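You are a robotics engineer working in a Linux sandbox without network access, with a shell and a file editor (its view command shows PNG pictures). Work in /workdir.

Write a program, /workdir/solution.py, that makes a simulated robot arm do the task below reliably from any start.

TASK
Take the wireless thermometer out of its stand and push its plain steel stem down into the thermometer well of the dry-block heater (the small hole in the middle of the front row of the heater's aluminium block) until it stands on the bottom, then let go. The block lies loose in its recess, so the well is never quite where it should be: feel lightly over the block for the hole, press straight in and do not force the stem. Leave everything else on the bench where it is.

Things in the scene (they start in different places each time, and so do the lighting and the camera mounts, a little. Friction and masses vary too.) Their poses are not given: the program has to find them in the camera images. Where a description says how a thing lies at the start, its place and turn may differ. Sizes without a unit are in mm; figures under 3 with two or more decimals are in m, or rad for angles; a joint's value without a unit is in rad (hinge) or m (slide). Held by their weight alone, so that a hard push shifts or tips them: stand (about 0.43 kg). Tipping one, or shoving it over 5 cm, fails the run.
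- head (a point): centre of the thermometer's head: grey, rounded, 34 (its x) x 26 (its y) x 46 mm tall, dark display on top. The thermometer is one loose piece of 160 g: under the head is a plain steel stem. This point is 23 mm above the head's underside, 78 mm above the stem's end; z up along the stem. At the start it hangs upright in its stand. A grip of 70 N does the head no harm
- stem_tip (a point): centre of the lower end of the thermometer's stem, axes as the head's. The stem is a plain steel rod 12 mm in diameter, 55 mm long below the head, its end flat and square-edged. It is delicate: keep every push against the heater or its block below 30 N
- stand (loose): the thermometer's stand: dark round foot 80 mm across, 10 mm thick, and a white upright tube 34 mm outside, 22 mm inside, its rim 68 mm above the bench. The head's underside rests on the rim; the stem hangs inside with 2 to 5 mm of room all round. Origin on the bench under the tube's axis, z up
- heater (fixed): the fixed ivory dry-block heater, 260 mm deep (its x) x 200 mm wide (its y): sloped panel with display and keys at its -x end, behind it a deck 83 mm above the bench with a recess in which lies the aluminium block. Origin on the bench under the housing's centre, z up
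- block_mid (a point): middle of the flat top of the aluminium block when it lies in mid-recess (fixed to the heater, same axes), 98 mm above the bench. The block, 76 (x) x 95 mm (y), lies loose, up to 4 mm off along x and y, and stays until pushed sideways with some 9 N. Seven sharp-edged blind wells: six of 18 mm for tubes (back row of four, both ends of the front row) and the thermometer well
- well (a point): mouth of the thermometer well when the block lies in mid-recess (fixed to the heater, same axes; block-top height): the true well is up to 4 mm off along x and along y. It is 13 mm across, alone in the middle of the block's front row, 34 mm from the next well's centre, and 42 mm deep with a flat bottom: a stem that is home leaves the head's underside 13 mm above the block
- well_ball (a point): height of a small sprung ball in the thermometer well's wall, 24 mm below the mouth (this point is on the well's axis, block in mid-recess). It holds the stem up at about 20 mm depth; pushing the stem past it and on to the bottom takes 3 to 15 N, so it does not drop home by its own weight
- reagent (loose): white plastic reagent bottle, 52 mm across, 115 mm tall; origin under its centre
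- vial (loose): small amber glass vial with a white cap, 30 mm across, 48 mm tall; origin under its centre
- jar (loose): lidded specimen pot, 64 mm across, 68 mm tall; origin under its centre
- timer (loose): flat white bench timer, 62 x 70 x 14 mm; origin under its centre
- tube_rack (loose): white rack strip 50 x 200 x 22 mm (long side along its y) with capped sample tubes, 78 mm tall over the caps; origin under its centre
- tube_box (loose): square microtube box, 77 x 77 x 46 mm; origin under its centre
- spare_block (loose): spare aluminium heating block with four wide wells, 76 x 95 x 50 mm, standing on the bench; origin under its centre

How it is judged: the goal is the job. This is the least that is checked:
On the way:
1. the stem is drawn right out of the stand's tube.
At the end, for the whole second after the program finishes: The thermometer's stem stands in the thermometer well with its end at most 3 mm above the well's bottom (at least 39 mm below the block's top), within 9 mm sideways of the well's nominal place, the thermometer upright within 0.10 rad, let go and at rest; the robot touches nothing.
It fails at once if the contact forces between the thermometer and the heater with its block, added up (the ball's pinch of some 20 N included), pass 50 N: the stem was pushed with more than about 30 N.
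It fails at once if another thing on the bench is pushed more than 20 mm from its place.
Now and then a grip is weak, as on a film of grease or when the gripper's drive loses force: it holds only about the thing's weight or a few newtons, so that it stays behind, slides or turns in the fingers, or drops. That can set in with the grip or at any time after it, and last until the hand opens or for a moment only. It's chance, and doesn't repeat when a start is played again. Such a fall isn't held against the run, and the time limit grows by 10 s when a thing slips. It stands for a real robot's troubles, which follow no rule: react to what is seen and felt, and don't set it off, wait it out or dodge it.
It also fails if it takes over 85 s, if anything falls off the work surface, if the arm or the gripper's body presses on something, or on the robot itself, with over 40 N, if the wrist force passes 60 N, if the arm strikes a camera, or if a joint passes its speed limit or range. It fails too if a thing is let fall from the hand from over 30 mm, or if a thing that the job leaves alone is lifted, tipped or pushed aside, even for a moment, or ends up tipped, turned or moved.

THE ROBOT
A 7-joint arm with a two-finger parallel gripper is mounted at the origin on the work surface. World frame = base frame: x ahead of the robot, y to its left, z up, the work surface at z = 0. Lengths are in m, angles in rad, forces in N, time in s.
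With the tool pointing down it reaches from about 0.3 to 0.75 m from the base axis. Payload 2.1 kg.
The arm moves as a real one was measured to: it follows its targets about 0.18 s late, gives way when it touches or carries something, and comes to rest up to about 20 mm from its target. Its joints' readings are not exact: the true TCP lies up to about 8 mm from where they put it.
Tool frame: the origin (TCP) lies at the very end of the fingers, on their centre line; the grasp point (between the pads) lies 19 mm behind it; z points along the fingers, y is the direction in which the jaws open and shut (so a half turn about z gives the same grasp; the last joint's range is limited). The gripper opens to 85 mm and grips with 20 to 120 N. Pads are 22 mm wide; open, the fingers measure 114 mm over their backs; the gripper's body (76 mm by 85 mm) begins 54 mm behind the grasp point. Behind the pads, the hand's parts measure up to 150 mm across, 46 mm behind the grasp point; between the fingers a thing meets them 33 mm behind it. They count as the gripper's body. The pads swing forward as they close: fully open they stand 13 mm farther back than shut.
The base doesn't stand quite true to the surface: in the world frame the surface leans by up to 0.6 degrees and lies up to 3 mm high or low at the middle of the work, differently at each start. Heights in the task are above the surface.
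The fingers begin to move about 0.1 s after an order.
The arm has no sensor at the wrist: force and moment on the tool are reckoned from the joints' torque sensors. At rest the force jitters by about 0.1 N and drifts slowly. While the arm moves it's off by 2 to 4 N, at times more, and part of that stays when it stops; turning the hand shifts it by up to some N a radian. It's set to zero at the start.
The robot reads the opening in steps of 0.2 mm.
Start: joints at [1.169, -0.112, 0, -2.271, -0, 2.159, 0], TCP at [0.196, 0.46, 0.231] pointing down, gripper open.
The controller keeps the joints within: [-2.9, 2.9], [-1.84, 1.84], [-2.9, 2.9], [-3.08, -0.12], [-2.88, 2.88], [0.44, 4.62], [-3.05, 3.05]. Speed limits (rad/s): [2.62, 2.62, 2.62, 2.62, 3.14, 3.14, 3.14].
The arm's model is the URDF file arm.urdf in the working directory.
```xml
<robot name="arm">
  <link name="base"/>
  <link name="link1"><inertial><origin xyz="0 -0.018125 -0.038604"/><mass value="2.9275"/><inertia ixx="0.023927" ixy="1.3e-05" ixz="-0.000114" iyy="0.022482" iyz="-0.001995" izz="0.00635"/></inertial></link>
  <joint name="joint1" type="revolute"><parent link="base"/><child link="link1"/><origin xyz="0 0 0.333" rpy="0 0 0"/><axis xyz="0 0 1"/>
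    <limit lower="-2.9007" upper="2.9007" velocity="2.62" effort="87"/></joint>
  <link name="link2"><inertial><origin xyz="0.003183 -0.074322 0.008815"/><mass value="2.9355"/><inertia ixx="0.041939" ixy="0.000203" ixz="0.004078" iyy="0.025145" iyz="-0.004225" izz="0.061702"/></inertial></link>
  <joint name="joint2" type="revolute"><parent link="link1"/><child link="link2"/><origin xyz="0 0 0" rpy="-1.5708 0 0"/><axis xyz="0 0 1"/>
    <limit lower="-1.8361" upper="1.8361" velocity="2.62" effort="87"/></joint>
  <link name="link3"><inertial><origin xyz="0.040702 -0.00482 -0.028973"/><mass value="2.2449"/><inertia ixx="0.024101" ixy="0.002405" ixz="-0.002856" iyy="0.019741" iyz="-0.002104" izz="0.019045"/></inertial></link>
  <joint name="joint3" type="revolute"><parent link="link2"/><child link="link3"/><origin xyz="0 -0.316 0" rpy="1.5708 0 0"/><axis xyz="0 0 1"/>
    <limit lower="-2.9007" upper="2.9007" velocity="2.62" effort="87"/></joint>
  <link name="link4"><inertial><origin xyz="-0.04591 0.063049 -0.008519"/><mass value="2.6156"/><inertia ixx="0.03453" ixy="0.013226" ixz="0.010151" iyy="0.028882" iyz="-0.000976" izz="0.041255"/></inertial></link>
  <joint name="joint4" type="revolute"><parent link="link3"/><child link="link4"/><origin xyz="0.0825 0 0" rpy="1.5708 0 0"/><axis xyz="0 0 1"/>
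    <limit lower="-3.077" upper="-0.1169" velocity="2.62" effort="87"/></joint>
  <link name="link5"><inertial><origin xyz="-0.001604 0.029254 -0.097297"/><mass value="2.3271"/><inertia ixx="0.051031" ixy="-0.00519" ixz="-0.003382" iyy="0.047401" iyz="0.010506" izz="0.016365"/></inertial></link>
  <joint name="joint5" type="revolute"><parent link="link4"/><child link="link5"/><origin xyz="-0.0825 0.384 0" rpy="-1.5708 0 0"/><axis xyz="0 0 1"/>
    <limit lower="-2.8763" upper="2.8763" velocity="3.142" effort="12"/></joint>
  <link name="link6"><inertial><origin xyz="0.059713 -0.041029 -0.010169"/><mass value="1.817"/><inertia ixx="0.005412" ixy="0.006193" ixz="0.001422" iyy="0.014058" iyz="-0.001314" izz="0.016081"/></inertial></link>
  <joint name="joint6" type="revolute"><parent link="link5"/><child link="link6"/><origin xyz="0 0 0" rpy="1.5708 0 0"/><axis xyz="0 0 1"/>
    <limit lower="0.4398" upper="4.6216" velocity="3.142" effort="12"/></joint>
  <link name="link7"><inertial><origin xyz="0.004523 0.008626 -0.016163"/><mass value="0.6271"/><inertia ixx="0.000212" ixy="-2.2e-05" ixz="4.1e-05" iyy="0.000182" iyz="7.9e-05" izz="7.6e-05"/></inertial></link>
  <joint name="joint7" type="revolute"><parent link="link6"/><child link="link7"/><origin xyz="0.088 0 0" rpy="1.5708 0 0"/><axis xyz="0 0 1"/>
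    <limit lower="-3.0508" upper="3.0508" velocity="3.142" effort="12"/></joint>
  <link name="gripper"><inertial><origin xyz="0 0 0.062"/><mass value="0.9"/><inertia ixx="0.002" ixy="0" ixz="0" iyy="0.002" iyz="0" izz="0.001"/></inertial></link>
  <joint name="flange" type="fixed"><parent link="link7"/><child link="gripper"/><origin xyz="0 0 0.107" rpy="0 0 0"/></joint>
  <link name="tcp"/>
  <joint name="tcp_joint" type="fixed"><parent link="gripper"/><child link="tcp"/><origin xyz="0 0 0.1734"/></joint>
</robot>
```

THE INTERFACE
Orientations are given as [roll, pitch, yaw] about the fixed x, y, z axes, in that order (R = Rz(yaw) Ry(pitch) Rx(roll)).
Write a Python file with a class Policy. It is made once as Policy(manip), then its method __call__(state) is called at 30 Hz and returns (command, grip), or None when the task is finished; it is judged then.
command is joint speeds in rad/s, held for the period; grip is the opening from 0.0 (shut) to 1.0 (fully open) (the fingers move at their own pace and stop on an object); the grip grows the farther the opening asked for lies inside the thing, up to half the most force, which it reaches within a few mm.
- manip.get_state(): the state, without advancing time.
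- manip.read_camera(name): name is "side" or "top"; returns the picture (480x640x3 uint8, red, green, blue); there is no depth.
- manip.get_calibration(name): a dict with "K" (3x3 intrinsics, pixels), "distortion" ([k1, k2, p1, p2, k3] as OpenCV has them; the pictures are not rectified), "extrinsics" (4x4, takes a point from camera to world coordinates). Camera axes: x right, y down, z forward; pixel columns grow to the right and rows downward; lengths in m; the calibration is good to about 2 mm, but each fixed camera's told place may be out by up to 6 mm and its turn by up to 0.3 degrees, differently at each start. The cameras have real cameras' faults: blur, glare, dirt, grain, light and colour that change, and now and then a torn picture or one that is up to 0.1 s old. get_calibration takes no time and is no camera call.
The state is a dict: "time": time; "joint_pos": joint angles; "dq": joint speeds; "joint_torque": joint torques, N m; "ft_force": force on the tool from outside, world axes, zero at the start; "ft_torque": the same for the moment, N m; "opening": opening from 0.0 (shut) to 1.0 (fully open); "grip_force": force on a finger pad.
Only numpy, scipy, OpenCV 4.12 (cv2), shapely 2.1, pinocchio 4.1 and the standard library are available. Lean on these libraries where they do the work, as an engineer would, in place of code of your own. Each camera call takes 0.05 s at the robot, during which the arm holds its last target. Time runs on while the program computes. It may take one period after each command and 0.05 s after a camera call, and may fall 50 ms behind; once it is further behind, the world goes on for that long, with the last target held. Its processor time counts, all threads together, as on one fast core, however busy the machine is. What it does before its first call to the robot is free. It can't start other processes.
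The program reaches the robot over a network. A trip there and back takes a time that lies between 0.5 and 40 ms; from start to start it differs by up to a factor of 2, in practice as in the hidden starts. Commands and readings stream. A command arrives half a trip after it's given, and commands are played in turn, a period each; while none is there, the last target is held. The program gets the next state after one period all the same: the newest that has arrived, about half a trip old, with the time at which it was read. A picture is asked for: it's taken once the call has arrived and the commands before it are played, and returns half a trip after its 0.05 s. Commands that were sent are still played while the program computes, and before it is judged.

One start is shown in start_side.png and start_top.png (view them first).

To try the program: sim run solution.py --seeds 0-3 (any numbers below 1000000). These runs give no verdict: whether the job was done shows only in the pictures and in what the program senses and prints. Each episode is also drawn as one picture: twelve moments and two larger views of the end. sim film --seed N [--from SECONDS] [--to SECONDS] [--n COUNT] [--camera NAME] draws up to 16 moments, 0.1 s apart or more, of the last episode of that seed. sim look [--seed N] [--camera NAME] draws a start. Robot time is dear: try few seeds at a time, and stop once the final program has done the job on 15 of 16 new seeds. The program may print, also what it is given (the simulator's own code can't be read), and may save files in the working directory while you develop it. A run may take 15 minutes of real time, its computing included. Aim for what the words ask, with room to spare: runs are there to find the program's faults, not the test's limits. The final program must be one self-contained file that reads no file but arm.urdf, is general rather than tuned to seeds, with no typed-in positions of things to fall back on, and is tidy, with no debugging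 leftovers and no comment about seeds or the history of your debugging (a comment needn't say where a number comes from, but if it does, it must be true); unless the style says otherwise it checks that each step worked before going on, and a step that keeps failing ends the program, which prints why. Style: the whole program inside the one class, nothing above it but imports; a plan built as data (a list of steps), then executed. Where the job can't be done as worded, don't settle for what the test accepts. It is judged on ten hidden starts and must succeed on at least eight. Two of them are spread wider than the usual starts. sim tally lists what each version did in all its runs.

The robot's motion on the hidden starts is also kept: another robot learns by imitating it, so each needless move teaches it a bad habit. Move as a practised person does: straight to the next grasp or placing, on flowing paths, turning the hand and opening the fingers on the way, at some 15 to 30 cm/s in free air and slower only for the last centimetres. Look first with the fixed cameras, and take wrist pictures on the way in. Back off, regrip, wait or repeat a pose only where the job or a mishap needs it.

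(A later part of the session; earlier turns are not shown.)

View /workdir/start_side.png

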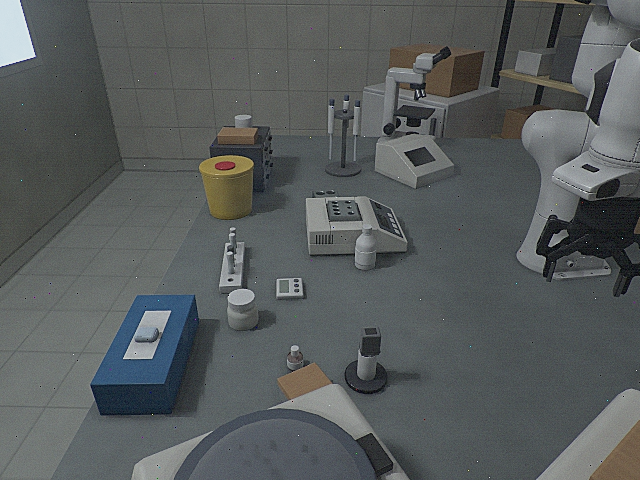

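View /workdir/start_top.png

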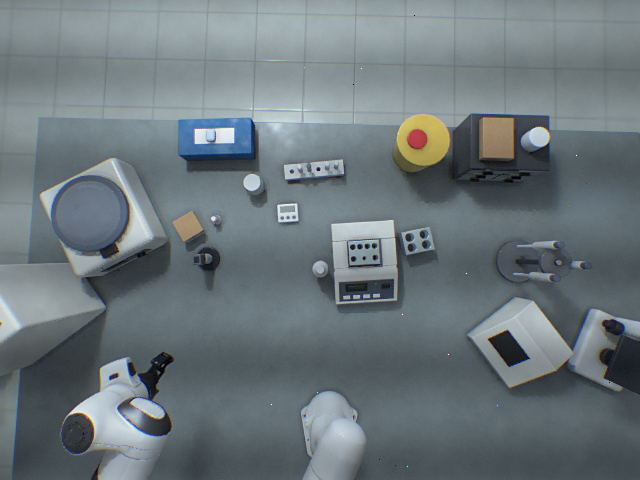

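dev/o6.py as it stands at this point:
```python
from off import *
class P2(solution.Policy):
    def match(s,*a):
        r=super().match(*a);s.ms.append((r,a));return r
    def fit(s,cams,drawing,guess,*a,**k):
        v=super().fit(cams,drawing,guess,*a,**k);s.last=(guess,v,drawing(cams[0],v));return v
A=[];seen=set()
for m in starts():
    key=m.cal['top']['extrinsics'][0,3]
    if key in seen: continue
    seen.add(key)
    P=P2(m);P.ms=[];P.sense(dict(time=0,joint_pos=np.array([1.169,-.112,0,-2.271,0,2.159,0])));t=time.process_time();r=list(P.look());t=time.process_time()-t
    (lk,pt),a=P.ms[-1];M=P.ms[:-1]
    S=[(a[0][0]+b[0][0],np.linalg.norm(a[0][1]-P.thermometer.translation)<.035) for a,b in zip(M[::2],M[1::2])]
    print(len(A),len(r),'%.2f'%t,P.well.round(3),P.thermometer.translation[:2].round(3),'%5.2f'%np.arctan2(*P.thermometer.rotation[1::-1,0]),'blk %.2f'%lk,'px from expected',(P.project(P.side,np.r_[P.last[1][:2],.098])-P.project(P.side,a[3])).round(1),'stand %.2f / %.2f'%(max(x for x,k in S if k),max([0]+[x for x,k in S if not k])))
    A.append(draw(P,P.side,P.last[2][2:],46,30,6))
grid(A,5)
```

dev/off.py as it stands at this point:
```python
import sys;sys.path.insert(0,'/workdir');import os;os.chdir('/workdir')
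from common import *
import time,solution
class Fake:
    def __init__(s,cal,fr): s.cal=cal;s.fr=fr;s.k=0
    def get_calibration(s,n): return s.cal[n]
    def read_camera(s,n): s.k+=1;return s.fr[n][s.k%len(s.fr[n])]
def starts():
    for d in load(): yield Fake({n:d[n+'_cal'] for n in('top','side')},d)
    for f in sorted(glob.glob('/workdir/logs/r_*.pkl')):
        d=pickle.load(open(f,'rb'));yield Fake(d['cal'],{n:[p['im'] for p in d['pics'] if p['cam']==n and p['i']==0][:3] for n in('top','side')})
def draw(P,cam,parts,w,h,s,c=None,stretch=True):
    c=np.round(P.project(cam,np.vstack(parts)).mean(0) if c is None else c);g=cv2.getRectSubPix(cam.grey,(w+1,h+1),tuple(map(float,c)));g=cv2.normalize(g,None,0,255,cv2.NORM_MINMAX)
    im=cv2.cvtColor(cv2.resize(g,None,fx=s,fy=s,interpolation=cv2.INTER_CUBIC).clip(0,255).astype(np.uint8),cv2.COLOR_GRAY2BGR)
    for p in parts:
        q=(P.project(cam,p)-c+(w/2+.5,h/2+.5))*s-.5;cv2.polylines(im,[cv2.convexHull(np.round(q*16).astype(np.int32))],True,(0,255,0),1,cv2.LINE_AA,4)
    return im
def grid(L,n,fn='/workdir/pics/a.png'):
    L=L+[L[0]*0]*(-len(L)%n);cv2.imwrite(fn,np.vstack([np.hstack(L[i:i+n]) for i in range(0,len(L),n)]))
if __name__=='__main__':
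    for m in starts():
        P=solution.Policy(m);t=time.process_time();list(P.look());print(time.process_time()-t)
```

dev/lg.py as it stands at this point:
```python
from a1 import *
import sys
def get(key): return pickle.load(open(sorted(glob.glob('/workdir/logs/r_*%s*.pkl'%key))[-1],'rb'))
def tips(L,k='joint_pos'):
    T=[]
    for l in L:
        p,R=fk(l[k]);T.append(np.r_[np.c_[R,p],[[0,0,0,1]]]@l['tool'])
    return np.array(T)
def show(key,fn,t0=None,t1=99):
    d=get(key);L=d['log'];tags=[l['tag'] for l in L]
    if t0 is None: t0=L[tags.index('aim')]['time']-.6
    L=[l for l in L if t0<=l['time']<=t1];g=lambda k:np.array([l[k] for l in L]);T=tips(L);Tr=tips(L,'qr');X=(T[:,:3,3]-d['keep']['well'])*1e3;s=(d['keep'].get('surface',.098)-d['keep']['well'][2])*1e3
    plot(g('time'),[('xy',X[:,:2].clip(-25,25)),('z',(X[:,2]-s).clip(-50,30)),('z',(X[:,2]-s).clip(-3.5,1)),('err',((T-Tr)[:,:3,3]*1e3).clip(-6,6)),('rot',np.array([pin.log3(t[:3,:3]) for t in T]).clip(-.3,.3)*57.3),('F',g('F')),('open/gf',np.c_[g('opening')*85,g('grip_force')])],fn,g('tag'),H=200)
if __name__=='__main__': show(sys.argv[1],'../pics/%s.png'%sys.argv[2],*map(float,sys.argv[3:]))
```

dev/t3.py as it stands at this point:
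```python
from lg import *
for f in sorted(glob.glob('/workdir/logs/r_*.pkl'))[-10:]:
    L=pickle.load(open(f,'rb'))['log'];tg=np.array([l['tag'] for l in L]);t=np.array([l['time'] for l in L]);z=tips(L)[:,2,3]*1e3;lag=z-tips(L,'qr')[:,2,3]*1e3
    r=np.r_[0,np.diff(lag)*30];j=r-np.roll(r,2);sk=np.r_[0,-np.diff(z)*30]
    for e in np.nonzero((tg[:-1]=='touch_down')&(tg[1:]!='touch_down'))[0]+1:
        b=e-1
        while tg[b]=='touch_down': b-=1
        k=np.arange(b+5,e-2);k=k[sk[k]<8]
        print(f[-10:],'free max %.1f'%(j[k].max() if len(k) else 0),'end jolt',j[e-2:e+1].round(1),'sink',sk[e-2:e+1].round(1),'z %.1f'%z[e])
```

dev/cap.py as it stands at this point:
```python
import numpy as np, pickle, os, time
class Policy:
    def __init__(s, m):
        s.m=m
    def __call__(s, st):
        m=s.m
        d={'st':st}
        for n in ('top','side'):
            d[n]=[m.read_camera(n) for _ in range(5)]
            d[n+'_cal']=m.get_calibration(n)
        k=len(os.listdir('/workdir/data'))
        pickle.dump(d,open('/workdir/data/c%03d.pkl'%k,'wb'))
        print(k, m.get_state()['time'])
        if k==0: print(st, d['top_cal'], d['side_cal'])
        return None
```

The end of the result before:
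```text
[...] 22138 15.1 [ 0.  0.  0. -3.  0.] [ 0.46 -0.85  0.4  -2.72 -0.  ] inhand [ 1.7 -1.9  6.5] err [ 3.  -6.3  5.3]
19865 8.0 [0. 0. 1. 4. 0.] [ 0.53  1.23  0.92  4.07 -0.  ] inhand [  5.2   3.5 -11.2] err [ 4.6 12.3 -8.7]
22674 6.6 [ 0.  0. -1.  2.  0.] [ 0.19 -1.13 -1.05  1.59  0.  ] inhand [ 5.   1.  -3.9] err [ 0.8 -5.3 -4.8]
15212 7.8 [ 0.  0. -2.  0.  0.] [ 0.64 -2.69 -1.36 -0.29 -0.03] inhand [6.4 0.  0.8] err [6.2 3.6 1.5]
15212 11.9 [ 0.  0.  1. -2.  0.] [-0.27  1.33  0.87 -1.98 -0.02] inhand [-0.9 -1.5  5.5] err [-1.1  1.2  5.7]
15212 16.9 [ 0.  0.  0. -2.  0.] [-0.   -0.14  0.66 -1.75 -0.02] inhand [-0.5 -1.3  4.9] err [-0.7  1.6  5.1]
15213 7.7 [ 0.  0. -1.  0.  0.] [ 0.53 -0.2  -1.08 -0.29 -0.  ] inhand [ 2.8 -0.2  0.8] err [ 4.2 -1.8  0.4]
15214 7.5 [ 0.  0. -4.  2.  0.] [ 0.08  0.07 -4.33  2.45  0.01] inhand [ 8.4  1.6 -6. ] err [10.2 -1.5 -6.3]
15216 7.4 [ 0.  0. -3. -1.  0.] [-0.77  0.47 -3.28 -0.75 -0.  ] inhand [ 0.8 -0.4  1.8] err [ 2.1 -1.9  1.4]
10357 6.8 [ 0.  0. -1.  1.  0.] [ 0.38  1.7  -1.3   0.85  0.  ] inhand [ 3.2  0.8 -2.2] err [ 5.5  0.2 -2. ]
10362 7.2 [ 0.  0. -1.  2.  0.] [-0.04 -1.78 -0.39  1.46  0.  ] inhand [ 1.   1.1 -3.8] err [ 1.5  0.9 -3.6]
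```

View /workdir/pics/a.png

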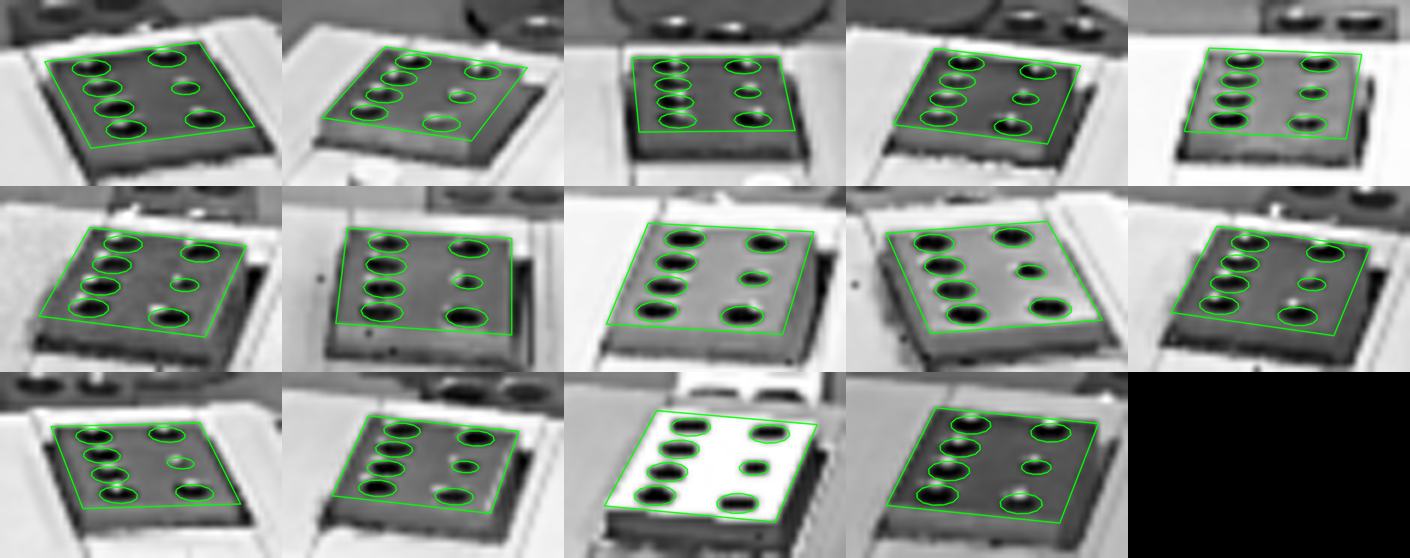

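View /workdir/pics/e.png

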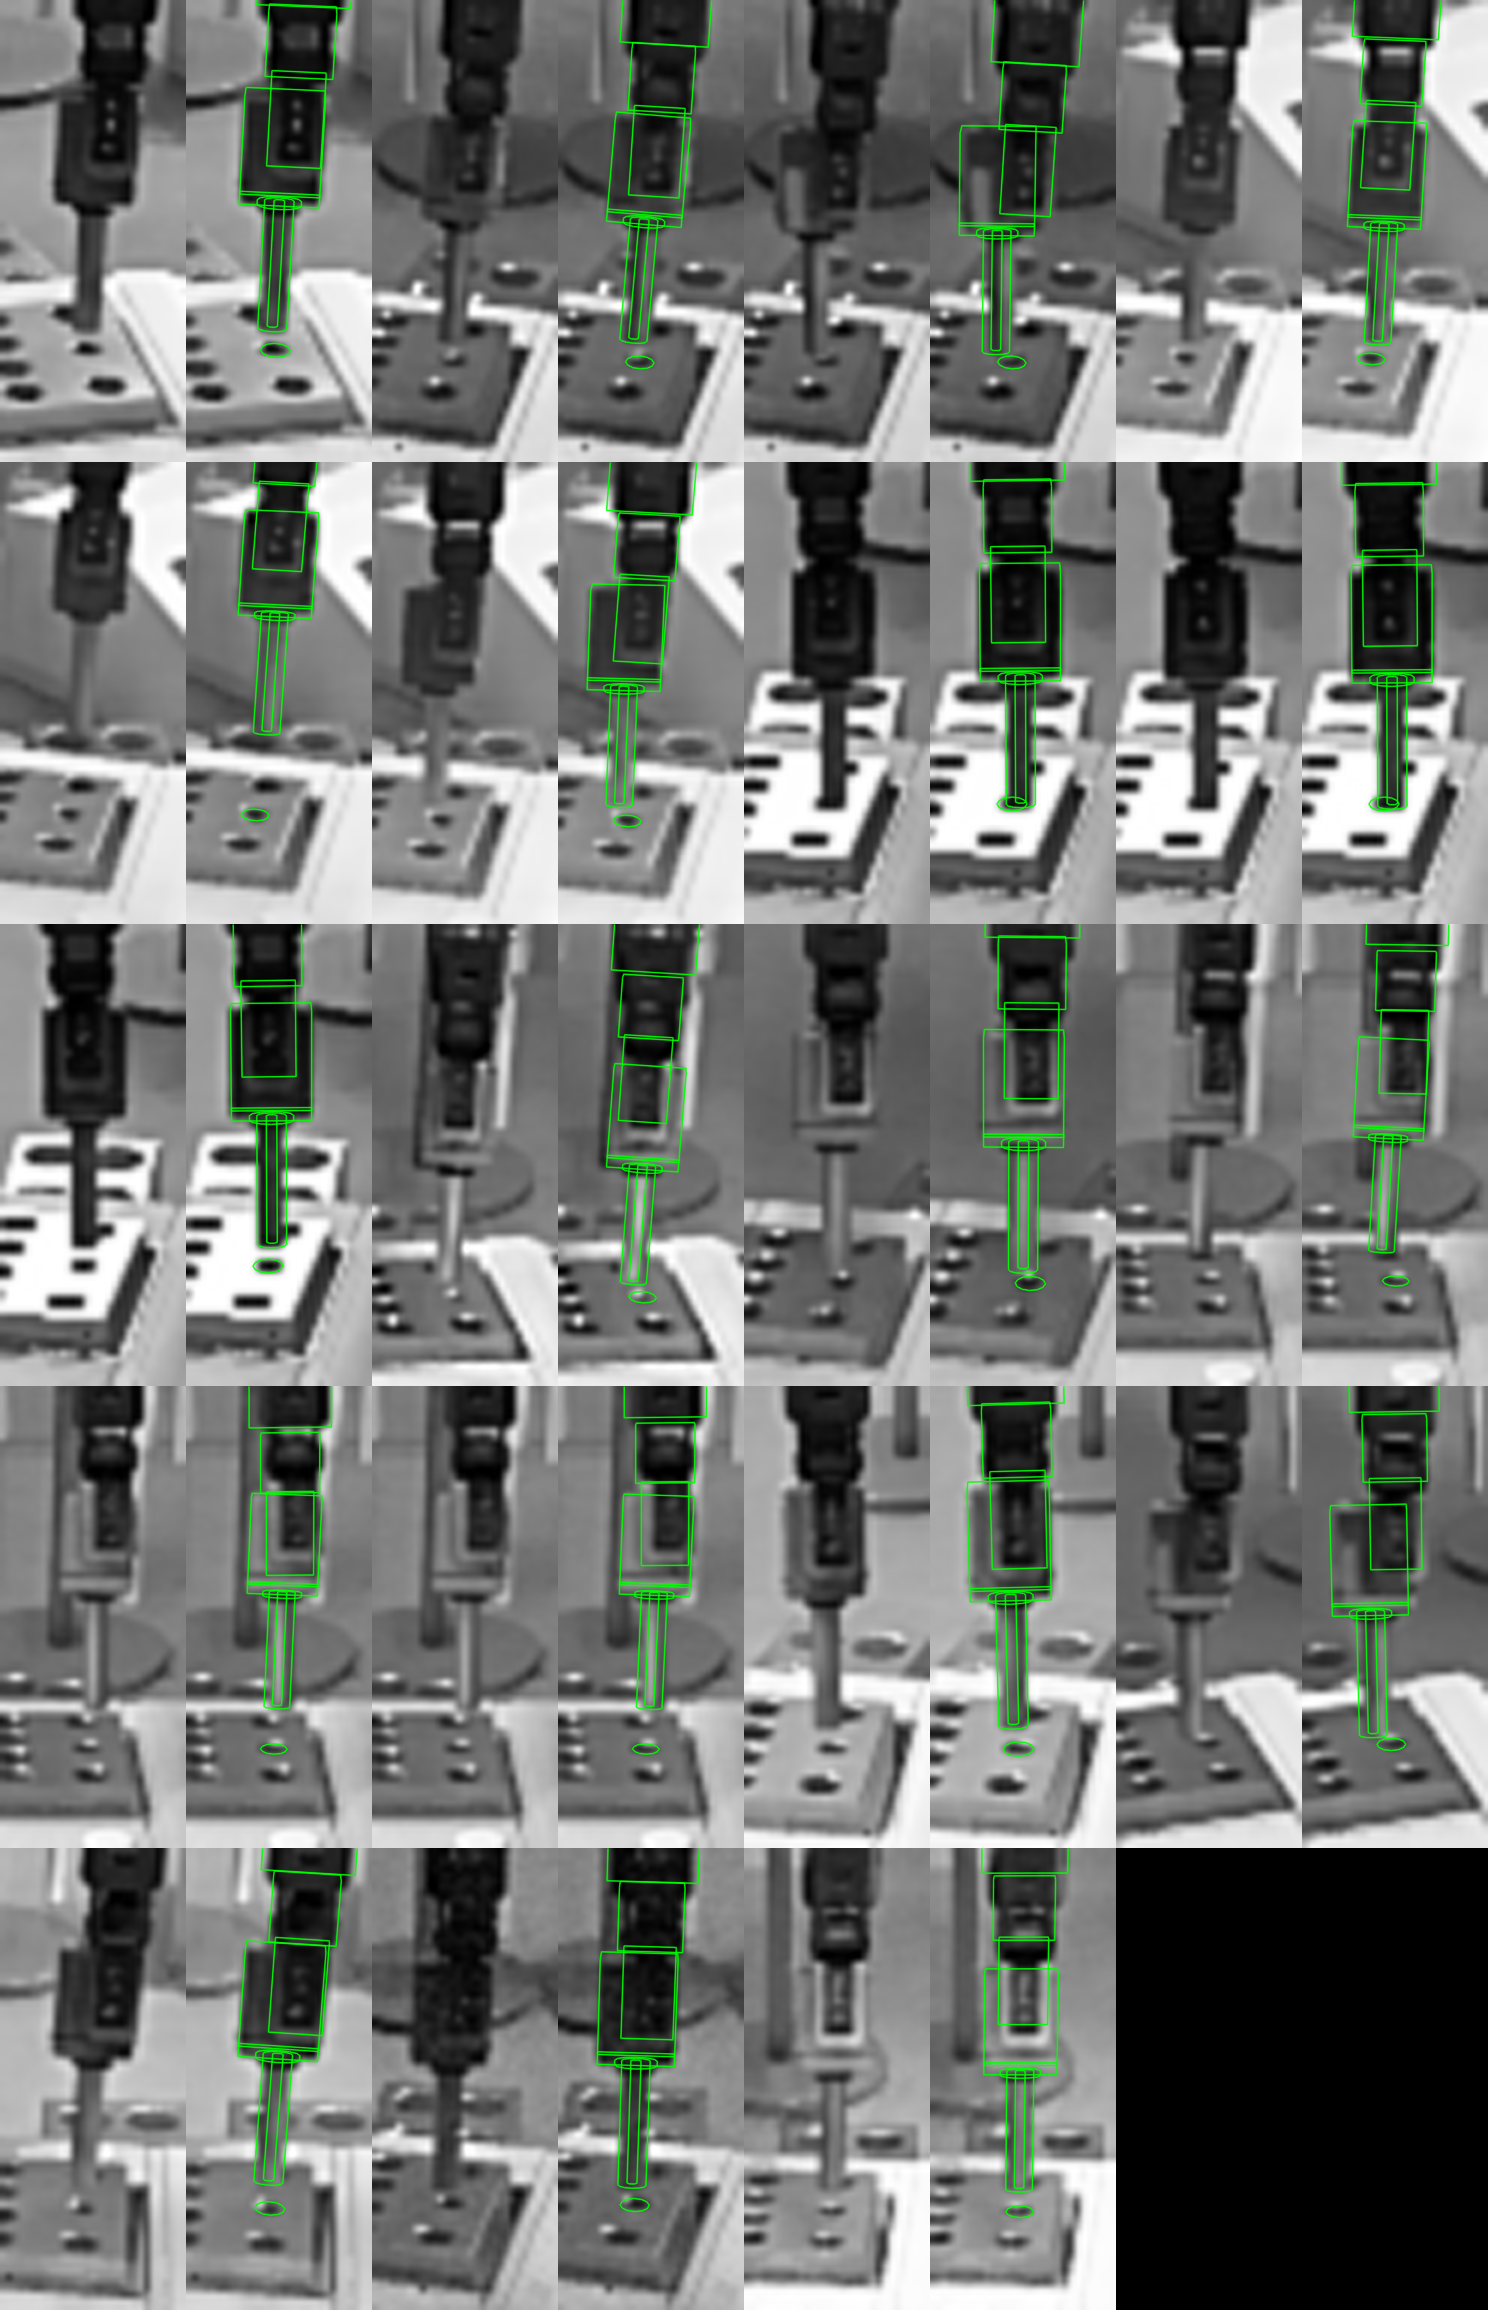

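```bash
cd /workdir; sed -i "s/range(5)/range(3)/; s/k=len(os.listdir('\/workdir\/data'))/k=int(time.time()*1000)%10**10/" dev/cap.py; sim run dev/cap.py --seeds 100-123 | tail -1; cd dev; OMP_NUM_THREADS=1 python3 o6.py | sed -n '9,32p'; cat > b1.py <<'E'
from off import *
from lg import *
seen=set()
for f in sorted(glob.glob('/workdir/logs/r_*.pkl'))[::-1]:
    d=pickle.load(open(f,'rb'));L=d['log'];key=d['cal']['top']['extrinsics'][0,3]
    if key in seen or L[-1]['tag'] not in('release','inspect') or '22138' in f: continue
    seen.add(key)
    fr={n:[p['im'] for p in d['pics'] if p['cam']==n and p['i']==0][:3] for n in('top','side')};m=Fake(d['cal'],fr);P=solution.Policy(m);P.sense(L[0]);list(P.look())
    tg=[l['tag'] for l in L];h=P.pose(L[tg.index('release')]['joint_pos']).translation-P.well+(0,0,.042);r=P.well*(1,1,0);n=np.linalg.norm(r);r/=n;t=np.cross(P.UP,r)
    S=lambda cam,v:P.stand_parts(cam,v)[:3];a=(P.stand+0 if 0 else P.thermometer.translation*(1,1,0)+P.side.offset)[:2];cam=P.side;cam.behind=cam.behind*0
    a=P.fit([cam],lambda c,v:P.stand_parts(c,v[:2],v[2:],np.arctan2(*P.thermometer.rotation[1::-1,0])),np.r_[a,0,0],1e-3)[:2];m.fr['side']=[[p['im'] for p in d['pics'] if p['cam']=='side'][-1]];P.shoot(cam,1);b=P.fit([cam],S,a,1e-3)
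    print(f[-10:],'hole(FK)-well: radial %.1f tang %.1f z %.1f'%(h@r*1e3,h@t*1e3,h[2]*1e3),'r %.2f'%n,'stand moved',((b-a)*1e3).round(1))
E
OMP_NUM_THREADS=1 python3 b1.py
```

View /workdir/pics/a.png

```text
24 run
8 0 0.69 [ 0.627 -0.219  0.098] [0.429 0.156] -0.38 blk 0.80 px from expected [ 0.2 -0.9] stand 1.35 / 0.70
9 0 0.76 [ 0.56  -0.192  0.098] [0.37  0.412]  0.26 blk 0.80 px from expected [-1.   0.4] stand 1.54 / 0.77
10 0 0.85 [ 0.629 -0.148  0.099] [0.465 0.244] -0.14 blk 0.85 px from expected [-0.2  0.4] stand 1.51 / 0.79
11 0 0.80 [ 0.685 -0.098  0.096] [0.55  0.285]  0.36 blk 0.83 px from expected [-0.4  0.8] stand 1.59 / 0.99
12 0 0.77 [ 0.595 -0.102  0.098] [0.49  0.222]  0.45 blk 0.89 px from expected [0.  0.2] stand 1.33 / 0.96
13 0 0.87 [ 0.554 -0.206  0.098] [0.509 0.301] -0.57 blk 0.81 px from expected [-0.9 -0.3] stand 1.16 / 1.11
14 0 0.81 [ 0.524 -0.004  0.1  ] [0.417 0.35 ] -0.28 blk 0.79 px from expected [-0.3  0.3] stand 1.51 / 1.16
15 0 0.85 [ 0.602 -0.133  0.097] [0.456 0.289] -0.07 blk 0.84 px from expected [-0.8 -0.3] stand 1.68 / 0.84
16 0 0.78 [ 0.557 -0.209  0.097] [0.501 0.226] -0.12 blk 0.78 px from expected [0.5 1.7] stand 1.59 / 0.78
17 0 0.82 [ 0.525 -0.046  0.097] [0.42  0.316]  0.17 blk 0.84 px from expected [0.4 0.1] stand 1.42 / 0.93
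18 0 0.74 [ 0.491 -0.122  0.1  ] [0.375 0.383] -0.03 blk 0.88 px from expected [-0.3 -2.3] stand 1.62 / 0.91
19 0 0.82 [ 0.462 -0.119  0.098] [0.534 0.334] -0.16 blk 0.85 px from expected [-0.7 -0.1] stand 1.47 / 1.03
20 0 0.77 [ 0.569 -0.102  0.099] [0.457 0.297]  0.33 blk 0.80 px from expected [ 0.6 -0.9] stand 1.59 / 0.95
21 0 0.72 [ 0.48  -0.176  0.099] [0.499 0.252] -0.07 blk 0.72 px from expected [-1.4  0.2] stand 1.66 / 0.84
22 0 0.70 [ 0.536 -0.131  0.098] [0.374 0.267] -0.48 blk 0.89 px from expected [ 0.5 -0.7] stand 1.66 / 0.94
23 0 0.71 [ 0.641 -0.047  0.098] [0.473 0.202] -0.22 blk 0.81 px from expected [0.4 0.5] stand 1.58 / 0.77
24 0 0.78 [ 0.534 -0.136  0.097] [0.584 0.304]  0.22 blk 0.81 px from expected [-0.6  2. ] stand 1.52 / 0.75
25 0 0.88 [ 0.582 -0.041  0.099] [0.554 0.258]  0.23 blk 0.75 px from expected [-0.3 -0.1] stand 1.33 / 0.77
26 0 0.81 [ 0.492 -0.165  0.098] [0.466 0.205]  0.18 blk 0.83 px from expected [0.4 1.1] stand 1.48 / 0.72
27 0 0.87 [ 0.585 -0.179  0.096] [0.399 0.286]  0.57 blk 0.84 px from expected [1.3 2.4] stand 1.71 / 0.84
28 0 0.78 [ 0.62  -0.212  0.097] [0.397 0.172] -0.13 blk 0.80 px from expected [-0.2  0.2] stand 1.46 / 0.91
29 0 0.83 [ 0.595 -0.062  0.097] [0.417 0.355] -0.35 blk 0.69 px from expected [-0.5  1.3] stand 1.56 / 0.69
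30 0 0.77 [ 0.452 -0.19   0.099] [0.454 0.198]  0.14 blk 0.80 px from expected [0.6 0.7] stand 1.60 / 0.52
31 0 0.77 [ 0.644 -0.232  0.099] [0.425 0.291]  0.10 blk 0.77 px from expected [-0.4 -1.1] stand 1.57 / 0.80
_22674.pkl hole(FK)-well: radial -0.6 tang -9.0 z -0.6 r 0.64 stand moved [0.1 0. ]
_19867.pkl hole(FK)-well: radial 0.4 tang -4.8 z -3.2 r 0.46 stand moved [-0.9 -0.1]
_19865.pkl hole(FK)-well: radial 1.6 tang -12.7 z 2.2 r 0.57 stand moved [0.2 1.3]
_19864.pkl hole(FK)-well: radial -1.4 tang -8.0 z -3.5 r 0.57 stand moved [0.1 0.7]
_19861.pkl hole(FK)-well: radial -0.0 tang -1.1 z -3.4 r 0.50 stand moved [ 0.  -0.2]
_15216.pkl hole(FK)-well: radial -1.0 tang -2.5 z -0.9 r 0.50 stand moved [0.  0.3]
_15214.pkl hole(FK)-well: radial -1.8 tang -16.6 z 0.4 r 0.62 stand moved [1.4 2.9]
_15213.pkl hole(FK)-well: radial 0.1 tang -4.8 z -2.5 r 0.57 stand moved [ 0.2 -0.1]
_15212.pkl hole(FK)-well: radial -1.7 tang -5.6 z -1.5 r 0.57 stand moved [-0.   0.2]
_10362.pkl hole(FK)-well: radial 4.3 tang -8.7 z -2.7 r 0.54 stand moved [-0.   0.3]
_10357.pkl hole(FK)-well: radial 0.2 tang -6.9 z 0.7 r 0.55 stand moved [ 0.1 -0.2]
3_7012.pkl hole(FK)-well: radial 0.5 tang -10.8 z -2.0 r 0.64 stand moved [0.1 0.2]
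3_7011.pkl hole(FK)-well: radial 4.1 tang -9.6 z -5.0 r 0.53 stand moved [-0.1  0.2]
```

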